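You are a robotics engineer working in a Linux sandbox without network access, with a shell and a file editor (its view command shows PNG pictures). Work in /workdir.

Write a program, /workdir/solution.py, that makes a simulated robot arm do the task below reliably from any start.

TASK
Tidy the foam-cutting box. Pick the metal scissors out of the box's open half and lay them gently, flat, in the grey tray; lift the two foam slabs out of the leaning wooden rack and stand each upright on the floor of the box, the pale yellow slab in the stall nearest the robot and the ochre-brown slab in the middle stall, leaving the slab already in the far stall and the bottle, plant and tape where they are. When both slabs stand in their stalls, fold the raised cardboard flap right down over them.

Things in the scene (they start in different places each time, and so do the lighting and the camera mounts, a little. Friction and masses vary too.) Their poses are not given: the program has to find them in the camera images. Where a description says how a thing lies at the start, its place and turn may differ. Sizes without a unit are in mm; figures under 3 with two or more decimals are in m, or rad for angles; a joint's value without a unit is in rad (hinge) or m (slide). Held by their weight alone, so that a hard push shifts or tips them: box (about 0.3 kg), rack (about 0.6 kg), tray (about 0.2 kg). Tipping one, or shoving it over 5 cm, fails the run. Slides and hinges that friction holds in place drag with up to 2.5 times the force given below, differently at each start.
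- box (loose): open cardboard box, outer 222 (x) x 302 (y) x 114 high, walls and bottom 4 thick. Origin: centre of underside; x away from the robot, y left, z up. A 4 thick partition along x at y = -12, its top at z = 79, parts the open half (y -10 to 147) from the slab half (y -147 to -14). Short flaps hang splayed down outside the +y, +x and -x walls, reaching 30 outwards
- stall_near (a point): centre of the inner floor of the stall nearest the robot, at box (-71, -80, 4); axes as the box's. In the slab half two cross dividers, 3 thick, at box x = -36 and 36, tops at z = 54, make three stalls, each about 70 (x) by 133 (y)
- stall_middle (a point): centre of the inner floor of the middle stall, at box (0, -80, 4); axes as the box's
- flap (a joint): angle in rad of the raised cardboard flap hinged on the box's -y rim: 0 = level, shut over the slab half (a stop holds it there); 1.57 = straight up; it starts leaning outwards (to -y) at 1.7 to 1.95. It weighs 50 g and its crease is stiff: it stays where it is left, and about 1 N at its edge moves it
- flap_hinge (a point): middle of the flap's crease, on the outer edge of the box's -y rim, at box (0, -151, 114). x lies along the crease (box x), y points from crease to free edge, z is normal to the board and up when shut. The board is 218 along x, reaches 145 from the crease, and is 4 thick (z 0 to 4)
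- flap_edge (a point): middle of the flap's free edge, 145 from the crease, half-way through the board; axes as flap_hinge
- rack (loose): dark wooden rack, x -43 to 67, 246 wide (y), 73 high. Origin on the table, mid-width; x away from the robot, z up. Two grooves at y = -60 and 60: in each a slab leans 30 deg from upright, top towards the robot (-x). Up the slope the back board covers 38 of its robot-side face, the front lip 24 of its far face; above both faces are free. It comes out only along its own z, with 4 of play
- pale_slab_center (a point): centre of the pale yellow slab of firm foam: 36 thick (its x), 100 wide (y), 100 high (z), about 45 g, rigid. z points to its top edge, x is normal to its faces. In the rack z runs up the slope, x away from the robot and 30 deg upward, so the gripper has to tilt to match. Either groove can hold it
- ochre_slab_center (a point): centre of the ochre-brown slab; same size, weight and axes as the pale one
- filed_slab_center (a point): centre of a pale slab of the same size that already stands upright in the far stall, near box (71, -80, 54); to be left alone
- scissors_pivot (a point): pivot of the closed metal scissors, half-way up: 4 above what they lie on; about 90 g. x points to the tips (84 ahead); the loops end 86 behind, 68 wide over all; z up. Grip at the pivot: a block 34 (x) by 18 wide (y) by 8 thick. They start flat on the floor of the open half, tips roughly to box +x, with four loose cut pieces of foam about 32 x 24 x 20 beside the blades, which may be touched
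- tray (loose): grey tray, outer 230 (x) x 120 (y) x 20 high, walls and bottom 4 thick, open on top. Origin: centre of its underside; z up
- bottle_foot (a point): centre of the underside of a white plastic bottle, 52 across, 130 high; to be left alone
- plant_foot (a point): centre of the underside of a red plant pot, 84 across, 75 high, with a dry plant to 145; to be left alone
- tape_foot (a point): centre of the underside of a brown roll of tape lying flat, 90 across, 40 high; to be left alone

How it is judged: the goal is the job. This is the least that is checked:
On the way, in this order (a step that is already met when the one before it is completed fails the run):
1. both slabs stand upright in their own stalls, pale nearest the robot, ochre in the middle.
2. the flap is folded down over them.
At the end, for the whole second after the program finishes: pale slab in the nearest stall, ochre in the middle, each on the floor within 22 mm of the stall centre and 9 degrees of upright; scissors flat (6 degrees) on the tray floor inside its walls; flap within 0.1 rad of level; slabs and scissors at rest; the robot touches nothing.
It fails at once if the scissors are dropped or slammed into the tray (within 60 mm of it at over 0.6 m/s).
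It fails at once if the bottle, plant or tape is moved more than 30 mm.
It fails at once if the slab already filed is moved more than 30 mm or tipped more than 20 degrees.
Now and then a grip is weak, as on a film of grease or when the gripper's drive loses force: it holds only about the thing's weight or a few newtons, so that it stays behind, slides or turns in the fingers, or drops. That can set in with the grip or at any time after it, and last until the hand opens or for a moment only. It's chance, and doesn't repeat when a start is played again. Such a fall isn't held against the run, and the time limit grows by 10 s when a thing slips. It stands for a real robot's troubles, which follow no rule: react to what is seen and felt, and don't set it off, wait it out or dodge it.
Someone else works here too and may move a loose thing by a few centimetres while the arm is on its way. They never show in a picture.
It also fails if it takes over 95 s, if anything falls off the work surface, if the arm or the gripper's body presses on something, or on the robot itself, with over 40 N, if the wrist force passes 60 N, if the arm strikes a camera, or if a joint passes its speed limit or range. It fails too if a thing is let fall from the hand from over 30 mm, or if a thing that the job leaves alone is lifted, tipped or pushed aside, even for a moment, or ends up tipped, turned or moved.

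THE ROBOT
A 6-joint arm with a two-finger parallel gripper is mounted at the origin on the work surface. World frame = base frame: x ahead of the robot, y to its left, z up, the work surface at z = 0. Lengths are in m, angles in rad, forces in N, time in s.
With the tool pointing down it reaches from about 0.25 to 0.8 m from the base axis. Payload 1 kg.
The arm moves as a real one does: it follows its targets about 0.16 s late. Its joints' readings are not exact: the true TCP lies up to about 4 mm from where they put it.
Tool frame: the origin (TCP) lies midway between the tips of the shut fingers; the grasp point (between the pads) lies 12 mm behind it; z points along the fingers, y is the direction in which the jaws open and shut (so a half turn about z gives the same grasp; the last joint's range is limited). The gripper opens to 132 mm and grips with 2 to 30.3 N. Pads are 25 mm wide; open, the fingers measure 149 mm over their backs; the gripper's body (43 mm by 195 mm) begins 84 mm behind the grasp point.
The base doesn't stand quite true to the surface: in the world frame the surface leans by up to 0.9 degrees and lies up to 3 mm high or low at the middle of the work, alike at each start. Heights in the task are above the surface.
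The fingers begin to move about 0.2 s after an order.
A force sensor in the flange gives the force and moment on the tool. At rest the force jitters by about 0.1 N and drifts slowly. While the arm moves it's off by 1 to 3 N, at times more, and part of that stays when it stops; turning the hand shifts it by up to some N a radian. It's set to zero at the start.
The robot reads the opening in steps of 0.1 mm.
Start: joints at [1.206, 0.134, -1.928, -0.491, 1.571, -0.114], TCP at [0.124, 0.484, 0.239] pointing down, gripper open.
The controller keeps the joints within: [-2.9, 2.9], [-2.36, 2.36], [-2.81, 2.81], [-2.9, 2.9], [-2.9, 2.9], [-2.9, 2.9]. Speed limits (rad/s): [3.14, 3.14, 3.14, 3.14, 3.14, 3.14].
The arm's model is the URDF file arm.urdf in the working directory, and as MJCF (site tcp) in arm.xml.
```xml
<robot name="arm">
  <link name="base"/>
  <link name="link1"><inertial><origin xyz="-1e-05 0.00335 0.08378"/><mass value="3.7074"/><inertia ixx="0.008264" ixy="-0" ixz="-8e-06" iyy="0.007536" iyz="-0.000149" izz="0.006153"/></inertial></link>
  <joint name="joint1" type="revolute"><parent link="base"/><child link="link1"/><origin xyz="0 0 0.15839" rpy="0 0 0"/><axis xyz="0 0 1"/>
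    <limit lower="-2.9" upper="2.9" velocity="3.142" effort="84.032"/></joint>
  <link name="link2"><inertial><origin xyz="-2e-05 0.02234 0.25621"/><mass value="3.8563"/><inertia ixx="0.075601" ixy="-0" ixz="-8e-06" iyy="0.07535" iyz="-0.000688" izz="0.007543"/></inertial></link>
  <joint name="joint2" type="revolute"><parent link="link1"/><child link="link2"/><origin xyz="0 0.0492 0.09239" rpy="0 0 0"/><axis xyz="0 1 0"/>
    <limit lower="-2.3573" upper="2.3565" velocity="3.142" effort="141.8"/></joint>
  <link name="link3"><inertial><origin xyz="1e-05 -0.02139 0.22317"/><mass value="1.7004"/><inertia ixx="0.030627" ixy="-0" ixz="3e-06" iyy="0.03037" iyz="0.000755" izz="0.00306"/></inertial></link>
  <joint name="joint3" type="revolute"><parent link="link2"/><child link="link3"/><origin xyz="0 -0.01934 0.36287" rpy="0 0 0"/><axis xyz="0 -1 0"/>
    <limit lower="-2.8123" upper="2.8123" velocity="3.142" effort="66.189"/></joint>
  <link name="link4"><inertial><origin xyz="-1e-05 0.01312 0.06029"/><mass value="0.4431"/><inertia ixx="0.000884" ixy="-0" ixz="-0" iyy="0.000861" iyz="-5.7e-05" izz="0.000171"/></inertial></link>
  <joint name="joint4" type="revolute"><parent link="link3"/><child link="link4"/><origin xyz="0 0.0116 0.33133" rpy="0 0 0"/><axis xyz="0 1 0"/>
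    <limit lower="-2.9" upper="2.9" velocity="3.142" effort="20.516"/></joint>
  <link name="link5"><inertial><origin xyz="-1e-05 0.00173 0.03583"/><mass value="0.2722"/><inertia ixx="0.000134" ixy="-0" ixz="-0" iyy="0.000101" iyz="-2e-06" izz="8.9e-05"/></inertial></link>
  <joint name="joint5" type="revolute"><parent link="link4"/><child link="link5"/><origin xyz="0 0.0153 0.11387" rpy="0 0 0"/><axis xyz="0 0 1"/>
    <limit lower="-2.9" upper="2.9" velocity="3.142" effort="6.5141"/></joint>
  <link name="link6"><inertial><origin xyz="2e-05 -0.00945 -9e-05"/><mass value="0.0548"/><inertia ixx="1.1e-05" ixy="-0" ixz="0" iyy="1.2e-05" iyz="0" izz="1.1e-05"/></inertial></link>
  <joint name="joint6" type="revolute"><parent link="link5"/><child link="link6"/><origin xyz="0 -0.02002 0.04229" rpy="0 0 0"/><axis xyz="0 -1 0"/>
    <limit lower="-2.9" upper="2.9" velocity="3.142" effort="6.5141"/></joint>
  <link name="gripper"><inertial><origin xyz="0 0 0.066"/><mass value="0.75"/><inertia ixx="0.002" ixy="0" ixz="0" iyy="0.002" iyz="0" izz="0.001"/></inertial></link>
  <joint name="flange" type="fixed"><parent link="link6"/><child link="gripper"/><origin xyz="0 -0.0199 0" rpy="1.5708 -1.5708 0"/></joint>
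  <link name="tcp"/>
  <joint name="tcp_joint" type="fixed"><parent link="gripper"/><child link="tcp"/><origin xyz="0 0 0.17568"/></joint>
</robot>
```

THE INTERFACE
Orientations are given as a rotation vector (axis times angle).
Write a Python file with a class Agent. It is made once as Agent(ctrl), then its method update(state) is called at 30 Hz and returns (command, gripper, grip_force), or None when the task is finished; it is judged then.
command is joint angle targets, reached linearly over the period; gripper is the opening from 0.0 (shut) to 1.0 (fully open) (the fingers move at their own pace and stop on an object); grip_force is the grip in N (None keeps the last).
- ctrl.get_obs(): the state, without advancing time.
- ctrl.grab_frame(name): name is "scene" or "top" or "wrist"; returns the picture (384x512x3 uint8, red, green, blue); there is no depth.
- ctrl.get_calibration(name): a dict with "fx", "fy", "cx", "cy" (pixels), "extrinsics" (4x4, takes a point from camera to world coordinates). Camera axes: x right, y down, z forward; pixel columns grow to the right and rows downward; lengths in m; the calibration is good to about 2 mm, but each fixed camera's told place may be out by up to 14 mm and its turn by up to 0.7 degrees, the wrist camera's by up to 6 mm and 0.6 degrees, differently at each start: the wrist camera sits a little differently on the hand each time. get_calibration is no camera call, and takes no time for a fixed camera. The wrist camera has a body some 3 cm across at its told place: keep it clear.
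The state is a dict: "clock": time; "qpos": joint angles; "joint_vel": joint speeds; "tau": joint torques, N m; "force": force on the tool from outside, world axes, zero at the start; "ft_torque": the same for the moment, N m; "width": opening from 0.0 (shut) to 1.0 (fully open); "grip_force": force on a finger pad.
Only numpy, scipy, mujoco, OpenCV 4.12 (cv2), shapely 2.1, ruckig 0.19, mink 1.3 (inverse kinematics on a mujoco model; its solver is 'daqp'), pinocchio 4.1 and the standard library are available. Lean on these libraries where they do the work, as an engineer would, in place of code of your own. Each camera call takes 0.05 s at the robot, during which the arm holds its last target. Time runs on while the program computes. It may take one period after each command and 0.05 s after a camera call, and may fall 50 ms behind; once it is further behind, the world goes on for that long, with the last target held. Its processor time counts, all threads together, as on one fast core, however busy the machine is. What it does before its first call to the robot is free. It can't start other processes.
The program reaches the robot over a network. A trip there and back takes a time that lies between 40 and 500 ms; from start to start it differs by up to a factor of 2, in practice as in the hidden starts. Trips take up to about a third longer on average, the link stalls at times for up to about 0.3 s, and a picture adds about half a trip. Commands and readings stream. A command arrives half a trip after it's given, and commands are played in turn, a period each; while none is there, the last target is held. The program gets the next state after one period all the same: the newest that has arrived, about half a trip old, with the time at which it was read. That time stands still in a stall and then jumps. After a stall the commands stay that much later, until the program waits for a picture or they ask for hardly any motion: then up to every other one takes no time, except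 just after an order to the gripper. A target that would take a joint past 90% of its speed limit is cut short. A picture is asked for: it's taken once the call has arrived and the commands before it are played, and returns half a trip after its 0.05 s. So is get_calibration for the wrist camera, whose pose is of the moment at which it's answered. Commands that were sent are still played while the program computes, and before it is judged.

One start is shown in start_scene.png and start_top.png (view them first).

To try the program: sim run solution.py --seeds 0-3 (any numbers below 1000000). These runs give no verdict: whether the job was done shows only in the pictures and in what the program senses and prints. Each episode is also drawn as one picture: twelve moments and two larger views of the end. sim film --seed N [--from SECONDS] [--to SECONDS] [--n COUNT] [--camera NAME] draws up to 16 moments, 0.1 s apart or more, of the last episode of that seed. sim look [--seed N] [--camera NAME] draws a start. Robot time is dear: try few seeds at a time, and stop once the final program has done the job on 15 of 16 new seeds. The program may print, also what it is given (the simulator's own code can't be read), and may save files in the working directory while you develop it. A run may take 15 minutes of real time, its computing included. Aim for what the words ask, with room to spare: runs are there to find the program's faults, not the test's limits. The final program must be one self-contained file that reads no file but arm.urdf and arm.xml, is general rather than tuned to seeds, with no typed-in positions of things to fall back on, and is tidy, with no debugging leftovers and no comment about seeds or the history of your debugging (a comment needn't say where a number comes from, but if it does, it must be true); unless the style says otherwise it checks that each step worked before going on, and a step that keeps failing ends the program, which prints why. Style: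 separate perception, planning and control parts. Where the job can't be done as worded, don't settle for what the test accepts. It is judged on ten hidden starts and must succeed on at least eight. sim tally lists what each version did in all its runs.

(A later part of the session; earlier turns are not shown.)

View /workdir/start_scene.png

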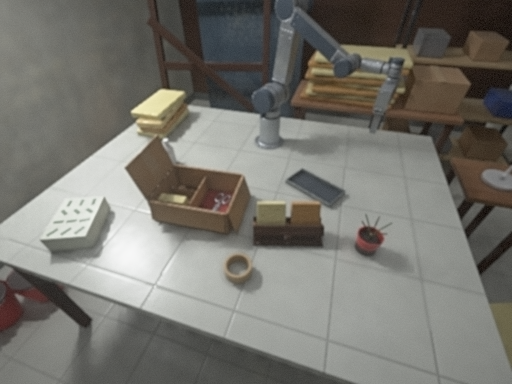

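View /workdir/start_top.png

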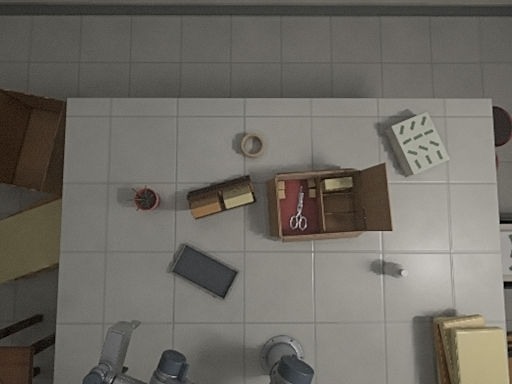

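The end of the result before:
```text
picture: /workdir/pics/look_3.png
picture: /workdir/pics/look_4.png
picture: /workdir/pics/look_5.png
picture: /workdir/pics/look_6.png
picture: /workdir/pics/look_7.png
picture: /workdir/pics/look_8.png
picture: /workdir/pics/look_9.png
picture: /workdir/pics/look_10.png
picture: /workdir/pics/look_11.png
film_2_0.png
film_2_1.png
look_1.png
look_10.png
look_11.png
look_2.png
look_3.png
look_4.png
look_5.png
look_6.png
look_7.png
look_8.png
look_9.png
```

```bash
cd /workdir; python -c "
import cv2,numpy as np
ims=[cv2.resize(cv2.imread(f'pics/look_{i}.png')[90:330,100:460],None,fx=1.7,fy=1.7,interpolation=cv2.INTER_CUBIC) for i in range(3,12)]
cv2.imwrite('pics/m.png',np.vstack([np.hstack(ims[i*3:i*3+3]) for i in range(3)]))"
```

View /workdir/pics/m.png

View /workdir/pics/film_2_0.png

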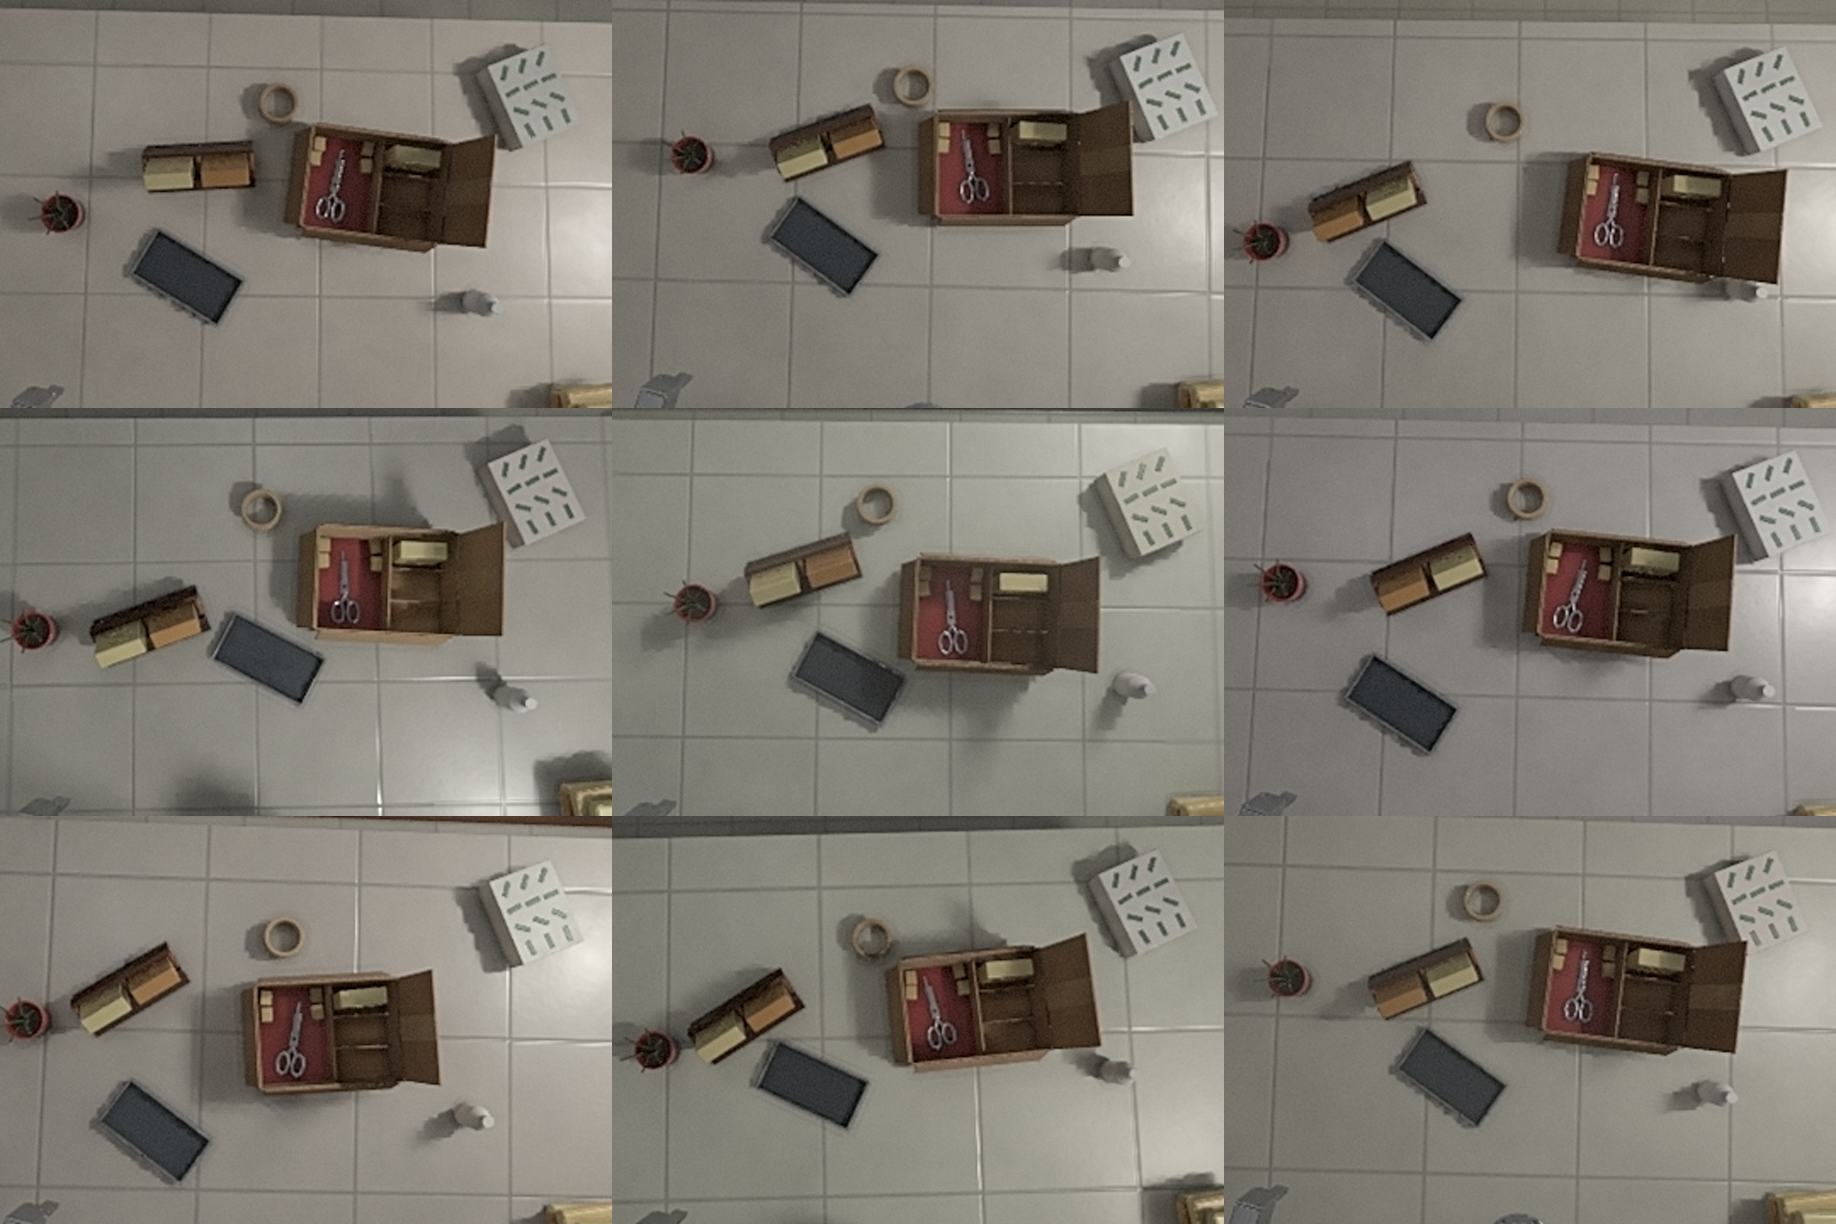

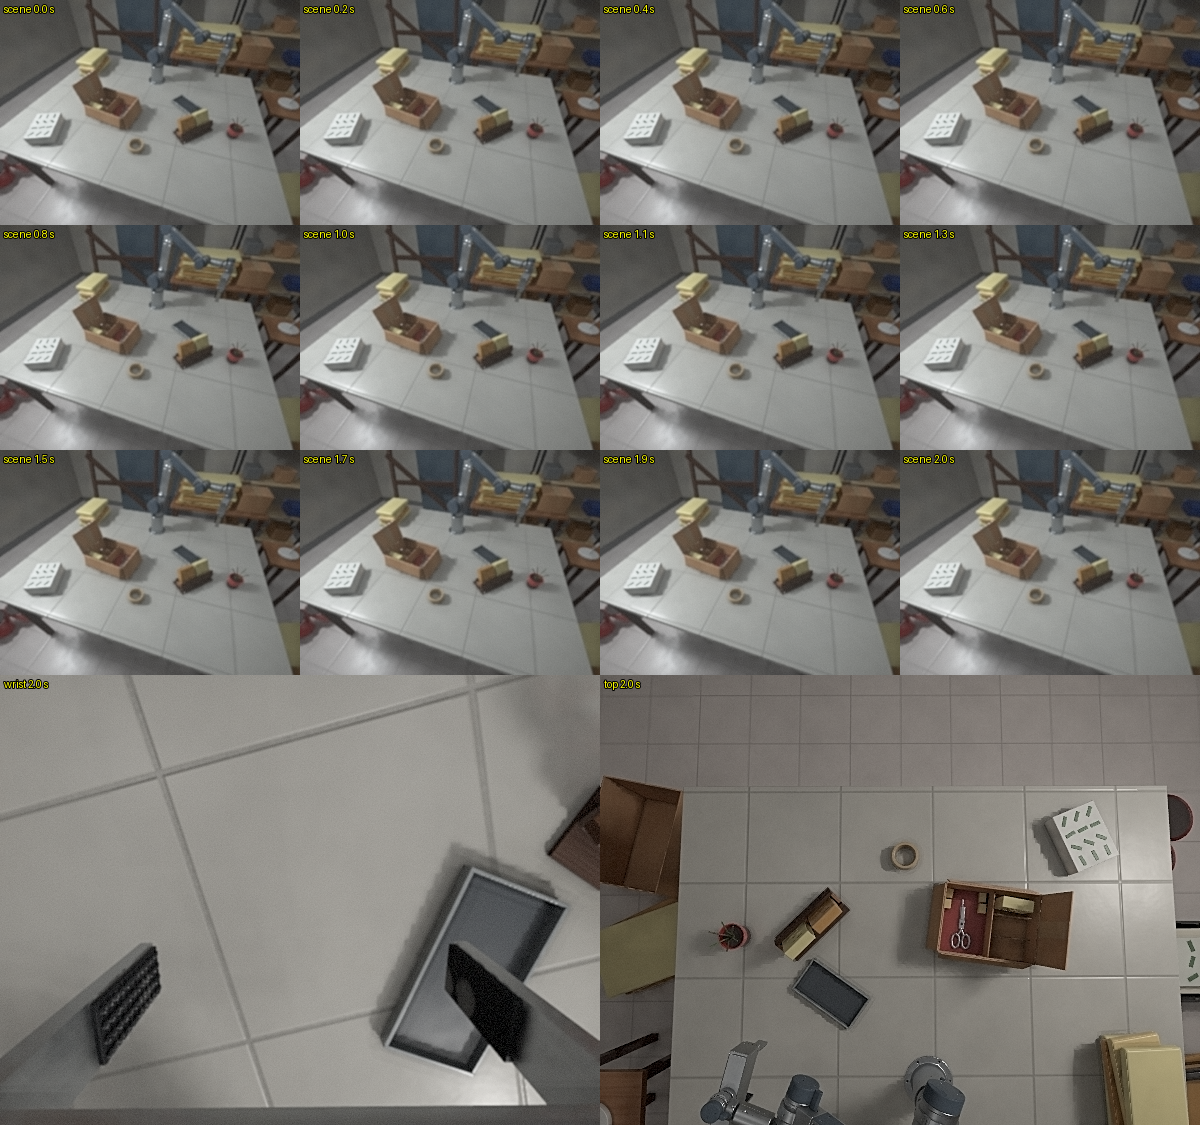

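```bash
cd /workdir; cat > dev/col.py <<'E'
import cv2,numpy as np
out=[]
for i in [3,6,7,10]:
    im=cv2.imread(f'pics/look_{i}.png')[110:320,100:440].astype(np.float32)
    w=np.median(im.reshape(-1,3),0); print(w)
    n=cv2.GaussianBlur(im/w,(0,0),0.8)
    hsv=cv2.cvtColor(n,cv2.COLOR_BGR2HSV)
    h=((hsv[...,0]+30)%360); 
    H=cv2.applyColorMap(np.clip(h/100*255,0,255).astype(np.uint8),cv2.COLORMAP_TURBO); H[hsv[...,1]<0.15]=0
    S=cv2.applyColorMap(np.clip(hsv[...,1]*255/0.8,0,255).astype(np.uint8),cv2.COLORMAP_TURBO)
    V=cv2.applyColorMap(np.clip(hsv[...,2]*255/1.3,0,255).astype(np.uint8),cv2.COLORMAP_TURBO)
    out.append(np.hstack([np.clip(n*170,0,255).astype(np.uint8),H,S,V]))
cv2.imwrite('pics/m.png',cv2.resize(np.vstack(out),None,fx=1.4,fy=1.4))
E
python dev/col.py
```

View /workdir/pics/m.png

```text
[120. 128. 134.]
[120. 128. 130.]
[124. 133. 133.]
[121. 131. 133.]
```

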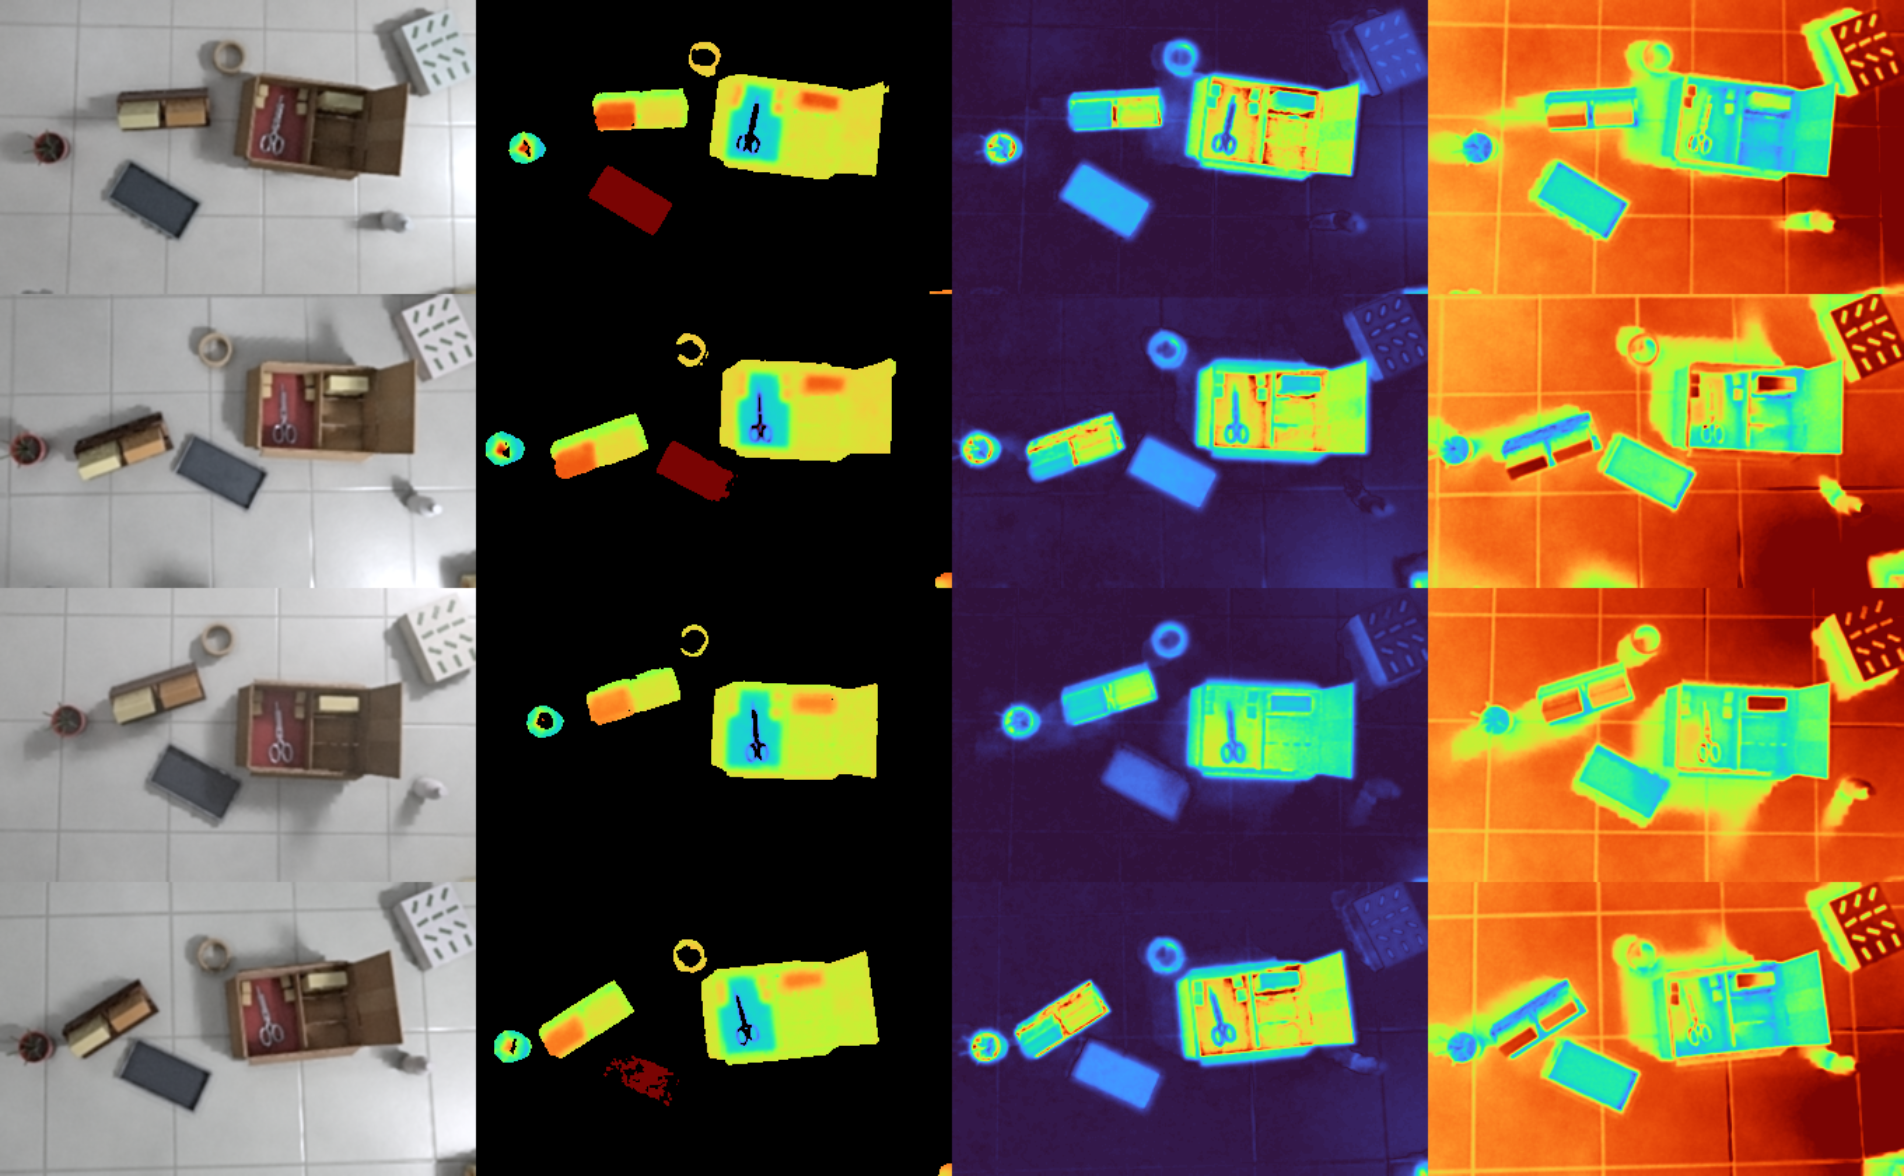

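```bash
cd /workdir; cat > dev/survey.py <<'E'
import numpy as np, pickle, time, mujoco, mink, cv2, ruckig
from scipy.spatial.transform import Rotation as Rot
np.set_printoptions(precision=4,suppress=True)
DT=1/30
def pose(R,p):
    T=np.eye(4);T[:3,:3]=R;T[:3,3]=p;return T
def Rz(a): return Rot.from_euler('z',a).as_matrix()
def Ry(a): return Rot.from_euler('y',a).as_matrix()
DOWN=np.diag([1.,-1,-1])
class Kin:
    def __init__(s):
        s.m=mujoco.MjModel.from_xml_path('arm.xml'); s.c=mink.Configuration(s.m)
        s.t=mink.FrameTask('tcp','site',1.0,0.3)
    def fk(s,q):
        s.c.update(q); return s.c.get_transform_frame_to_world('tcp','site').as_matrix()
    def ik(s,T,q):
        s.c.update(q); s.t.set_target(mink.SE3.from_matrix(T))
        for i in range(20):
            v=mink.solve_ik(s.c,[s.t],1.0,'daqp',1e-8); s.c.integrate_inplace(v,1.0)
            if np.abs(v).max()<1e-4:break
        return s.c.q.copy()
def back(cal,uv,z):
    E=np.array(cal['extrinsics']); uv=np.atleast_2d(uv)
    d=np.c_[(uv[:,0]-cal['cx'])/cal['fx'],(uv[:,1]-cal['cy'])/cal['fy'],np.ones(len(uv))]@E[:3,:3].T
    return E[:3,3]+d*((z-E[2,3])/d[:,2])[:,None]
def coarse(im,cal):
    im=im.astype(np.float32); w=np.median(im[110:320,100:440].reshape(-1,3),0)
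    n=cv2.GaussianBlur(im/w,(0,0),0.8); hsv=cv2.cvtColor(n,cv2.COLOR_RGB2HSV)
    h=(hsv[...,0]+180)%360-180; S=hsv[...,1];V=hsv[...,2]
    roi=np.zeros(h.shape,bool); roi[130:325,110:440]=1
    def comps(m,z):
        k,l=cv2.connectedComponents((m&roi).astype(np.uint8)); o=[]
        for i in range(1,k):
            v,u=np.nonzero(l==i)
            if len(u)>300:
                p=back(cal,np.c_[u,v],z)[:,:2]; (c,(a,b),an)=cv2.minAreaRect(p.astype(np.float32)); an=np.radians(an)
                if a<b: a,b,an=b,a,an+np.pi/2
                o.append((len(u),np.array(c),a,b,an))
        return sorted(o,key=lambda x:-x[0])
    wr=lambda a:(a+np.pi/2)%np.pi-np.pi/2
    c=comps((S>.2)&(h>-30)&(h<70),0.08); t=comps((V<.7)&(n[...,2]>n[...,0]*1.08),0.01)
    print(c,t)
    by=wr(c[0][4]+np.pi/2); bc=c[0][1]+Rz(by)[:2,1]*(c[0][2]/2-0.175)
    return (bc,by),(c[1][1],wr(c[1][4]+np.pi/2)),(t[0][1],wr(t[0][4]))
class Agent:
    def __init__(s,ctrl):
        s.k=Kin(); s.c=ctrl; s.g=s.run(); s.w=1.0; s.d=[]; s.log=[]
    def update(s,st):
        s.st=st
        if not hasattr(s,'q'): s.q=np.array(st['qpos'])
        try: next(s.g)
        except StopIteration:
            pickle.dump((s.d,s.log),open('data/survey_%d.pkl'%(time.time()*1000),'wb')); return None
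        s.log.append((st,s.q.copy()))
        return s.q,s.w,None
    def move(s,T,v=0.4):
        T0=s.k.fk(s.q); rv=Rot.from_matrix(T[:3,:3]@T0[:3,:3].T).as_rotvec()
        L=max(np.linalg.norm(T[:3,3]-T0[:3,3]),np.linalg.norm(rv)*0.25)
        n=int((L/v*1.5+0.3)/DT)
        for i in range(1,n+1):
            u=i/n;u=u*u*(3-2*u)
            s.q=s.k.ik(pose(Rot.from_rotvec(rv*u).as_matrix()@T0[:3,:3],T0[:3,3]+(T[:3,3]-T0[:3,3])*u),s.q); yield
    def snap(s,tag,cams=('wrist',)):
        for i in range(15): yield
        for n in cams:
            s.d.append(dict(tag=tag,cam=n,im=s.c.grab_frame(n),cal=s.c.get_calibration(n),st=s.c.get_obs(),T=s.k.fk(s.c.get_obs()['qpos']),q=s.q.copy()))
    def run(s):
        yield from s.snap('start',('top','scene','wrist'))
        (bc,by),(rc,ry),(tc,ty)=coarse(s.d[0]['im'],s.d[0]['cal']); print(bc,by,rc,ry,tc,ty)
        P=lambda c,y,o:np.r_[c,0]+Rz(y)@np.array(o)
        ty=ty%np.pi
        yield from s.move(pose(Rz(ty)@DOWN,P(tc,ty,[0,0,.2]))); yield from s.snap('tray')
        R=Rz(ry)@Ry(-np.pi/6)
        for y in(.06,-.06):
            s.w=0.55
            yield from s.move(pose(R@Rz(np.pi/2)@DOWN,P(rc,ry,[0,y,.06])+R[:,2]*.13)); yield from s.snap('rack')
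        yield from s.move(pose(Rz(by+np.pi/2)@DOWN,P(bc,by,[0,.06,.26])));
        s.w=0.3
        yield from s.move(pose(Rz(by+np.pi/2)@DOWN,P(bc,by,[-.04,-.07,.22]))); yield from s.snap('stall',('wrist','scene','top'))
        s.w=1
        yield from s.move(pose(Rz(by)@DOWN,P(bc,by,[0,.04,.25]))); yield from s.snap('box')
        s.w=0.3
        yield from s.move(pose(Rz(by)@DOWN,P(bc,by,[0,.06,.13]))); yield from s.snap('sc',('wrist','scene'))
        s.w=0
        for i in range(15): yield
        yield from s.snap('shut')
E
sim run dev/survey.py --seeds 0-3 | cut -c1-300; ls data
```

```text
seed 0: ran (17.3 s, 0.12 s of it while the program computed)
  peaks (forces smoothed over 0.04 s; joint_speed as a share of its limit): {'wrist_N': 1.17, 'joint_speed': 0.48}
  printed:
    [(7959, array([ 0.512 , -0.2224]), 0.45529496669769287, 0.25572726130485535, np.float64(1.4573528548924644)), (1777, array([0.5212, 0.38  ]), 0.24077105522155762, 0.10029765218496323, np.float64(2.349074262701909))] [(1853, array([0.2942, 0.3293]), 0.22895246744155884, 0.11713863909244537, np.fl
    [ 0.518  -0.1701] -0.11344347190243198 [0.5212 0.38  ] 0.7782779359070124 [0.2942 0.3293] 0.9516665007860383
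seed 1: ran (17.93 s, 0.12 s of it while the program computed)
  peaks (forces smoothed over 0.04 s; joint_speed as a share of its limit): {'wrist_N': 1.16, 'joint_speed': 0.47}
  printed:
    [(7537, array([ 0.5511, -0.2332]), 0.44444164633750916, 0.24944715201854706, np.float64(1.6994178611518551)), (989, array([0.5462, 0.2869]), 0.23693333566188812, 0.09793249517679214, np.float64(2.111013194305776)), (352, array([0.5642, 0.5178]), 0.08477267622947693, 0.07421524822711945, np.float
    [ 0.545  -0.1864] 0.12862153435695856 [0.5462 0.2869] 0.54021686751088 [0.4067 0.1243] 1.092460037872339
seed 2: ran (17.17 s, 0.12 s of it while the program computed)
  peaks (forces smoothed over 0.04 s; joint_speed as a share of its limit): {'wrist_N': 1.06, 'joint_speed': 0.47}; upsets: ['tray was moved 19 mm at 3.0 s']
  printed:
    [(7303, array([ 0.5951, -0.1868]), 0.45878520607948303, 0.26598984003067017, np.float64(1.5304202746662598)), (1547, array([0.6353, 0.2325]), 0.2460111379623413, 0.10042081773281097, np.float64(1.6365492497991134)), (339, array([0.5289, 0.5315]), 0.08010836690664291, 0.07737128436565399, np.floa
    [ 0.5973 -0.1325] -0.04037605212863671 [0.6353 0.2325] 0.06575292300421687 [0.3909 0.2628] 1.0471156589930777
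seed 3: ran (16.8 s, 0.2 s of it while the program computed)
  peaks (forces smoothed over 0.04 s; joint_speed as a share of its limit): {'wrist_N': 1.2, 'joint_speed': 0.47}; upsets: ['tray was moved 25 mm at 2.2 s']
  printed:
    [(7733, array([ 0.6163, -0.2167]), 0.47370901703834534, 0.25725796818733215, np.float64(1.6515268095130702)), (1553, array([0.6565, 0.2185]), 0.24378347396850586, 0.10054151713848114, np.float64(1.930430931979742)), (358, array([0.6234, 0.514 ]), 0.08975726366043091, 0.07474792003631592, np.floa
    [ 0.6113 -0.155 ] 0.08073048271817385 [0.6565 0.2185] 0.35963460518484514 [0.4278 0.2279] 0.9679531290114451
seed 0 drawn, picture: /workdir/pics/film_6_0.png
seed 1 drawn, picture: /workdir/pics/film_6_1.png
seed 2 drawn, picture: /workdir/pics/film_6_2.png
seed 3 drawn, picture: /workdir/pics/film_6_3.png
4 run
probe_1799215299353.pkl
probe_1799215299992.pkl
survey_1799215523716.pkl
survey_1799215524073.pkl
survey_1799215524199.pkl
survey_1799215524954.pkl
```

```bash
cd /workdir; cat > dev/show.py <<'E'
import pickle,sys,cv2,numpy as np,glob
for k,f in enumerate(sorted(glob.glob('data/survey*'))):
    d,log=pickle.load(open(f,'rb'))
    ims=[x['im'][...,::-1] for x in d]
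    print([(x['tag'],x['cam']) for x in d])
    while len(ims)%4: ims.append(ims[0]*0)
    cv2.imwrite(f'pics/s{k}.png',np.vstack([np.hstack(ims[i:i+4]) for i in range(0,len(ims),4)]))
E
python dev/show.py
```

View /workdir/pics/s0.png

View /workdir/pics/s2.png

```text
[('start', 'top'), ('start', 'scene'), ('start', 'wrist'), ('tray', 'wrist'), ('rack', 'wrist'), ('rack', 'wrist'), ('stall', 'wrist'), ('stall', 'scene'), ('stall', 'top'), ('box', 'wrist'), ('sc', 'wrist'), ('sc', 'scene'), ('shut', 'wrist')]
[('start', 'top'), ('start', 'scene'), ('start', 'wrist'), ('tray', 'wrist'), ('rack', 'wrist'), ('rack', 'wrist'), ('stall', 'wrist'), ('stall', 'scene'), ('stall', 'top'), ('box', 'wrist'), ('sc', 'wrist'), ('sc', 'scene'), ('shut', 'wrist')]
[('start', 'top'), ('start', 'scene'), ('start', 'wrist'), ('tray', 'wrist'), ('rack', 'wrist'), ('rack', 'wrist'), ('stall', 'wrist'), ('stall', 'scene'), ('stall', 'top'), ('box', 'wrist'), ('sc', 'wrist'), ('sc', 'scene'), ('shut', 'wrist')]
[('start', 'top'), ('start', 'scene'), ('start', 'wrist'), ('tray', 'wrist'), ('rack', 'wrist'), ('rack', 'wrist'), ('stall', 'wrist'), ('stall', 'scene'), ('stall', 'top'), ('box', 'wrist'), ('sc', 'wrist'), ('sc', 'scene'), ('shut', 'wrist')]
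```

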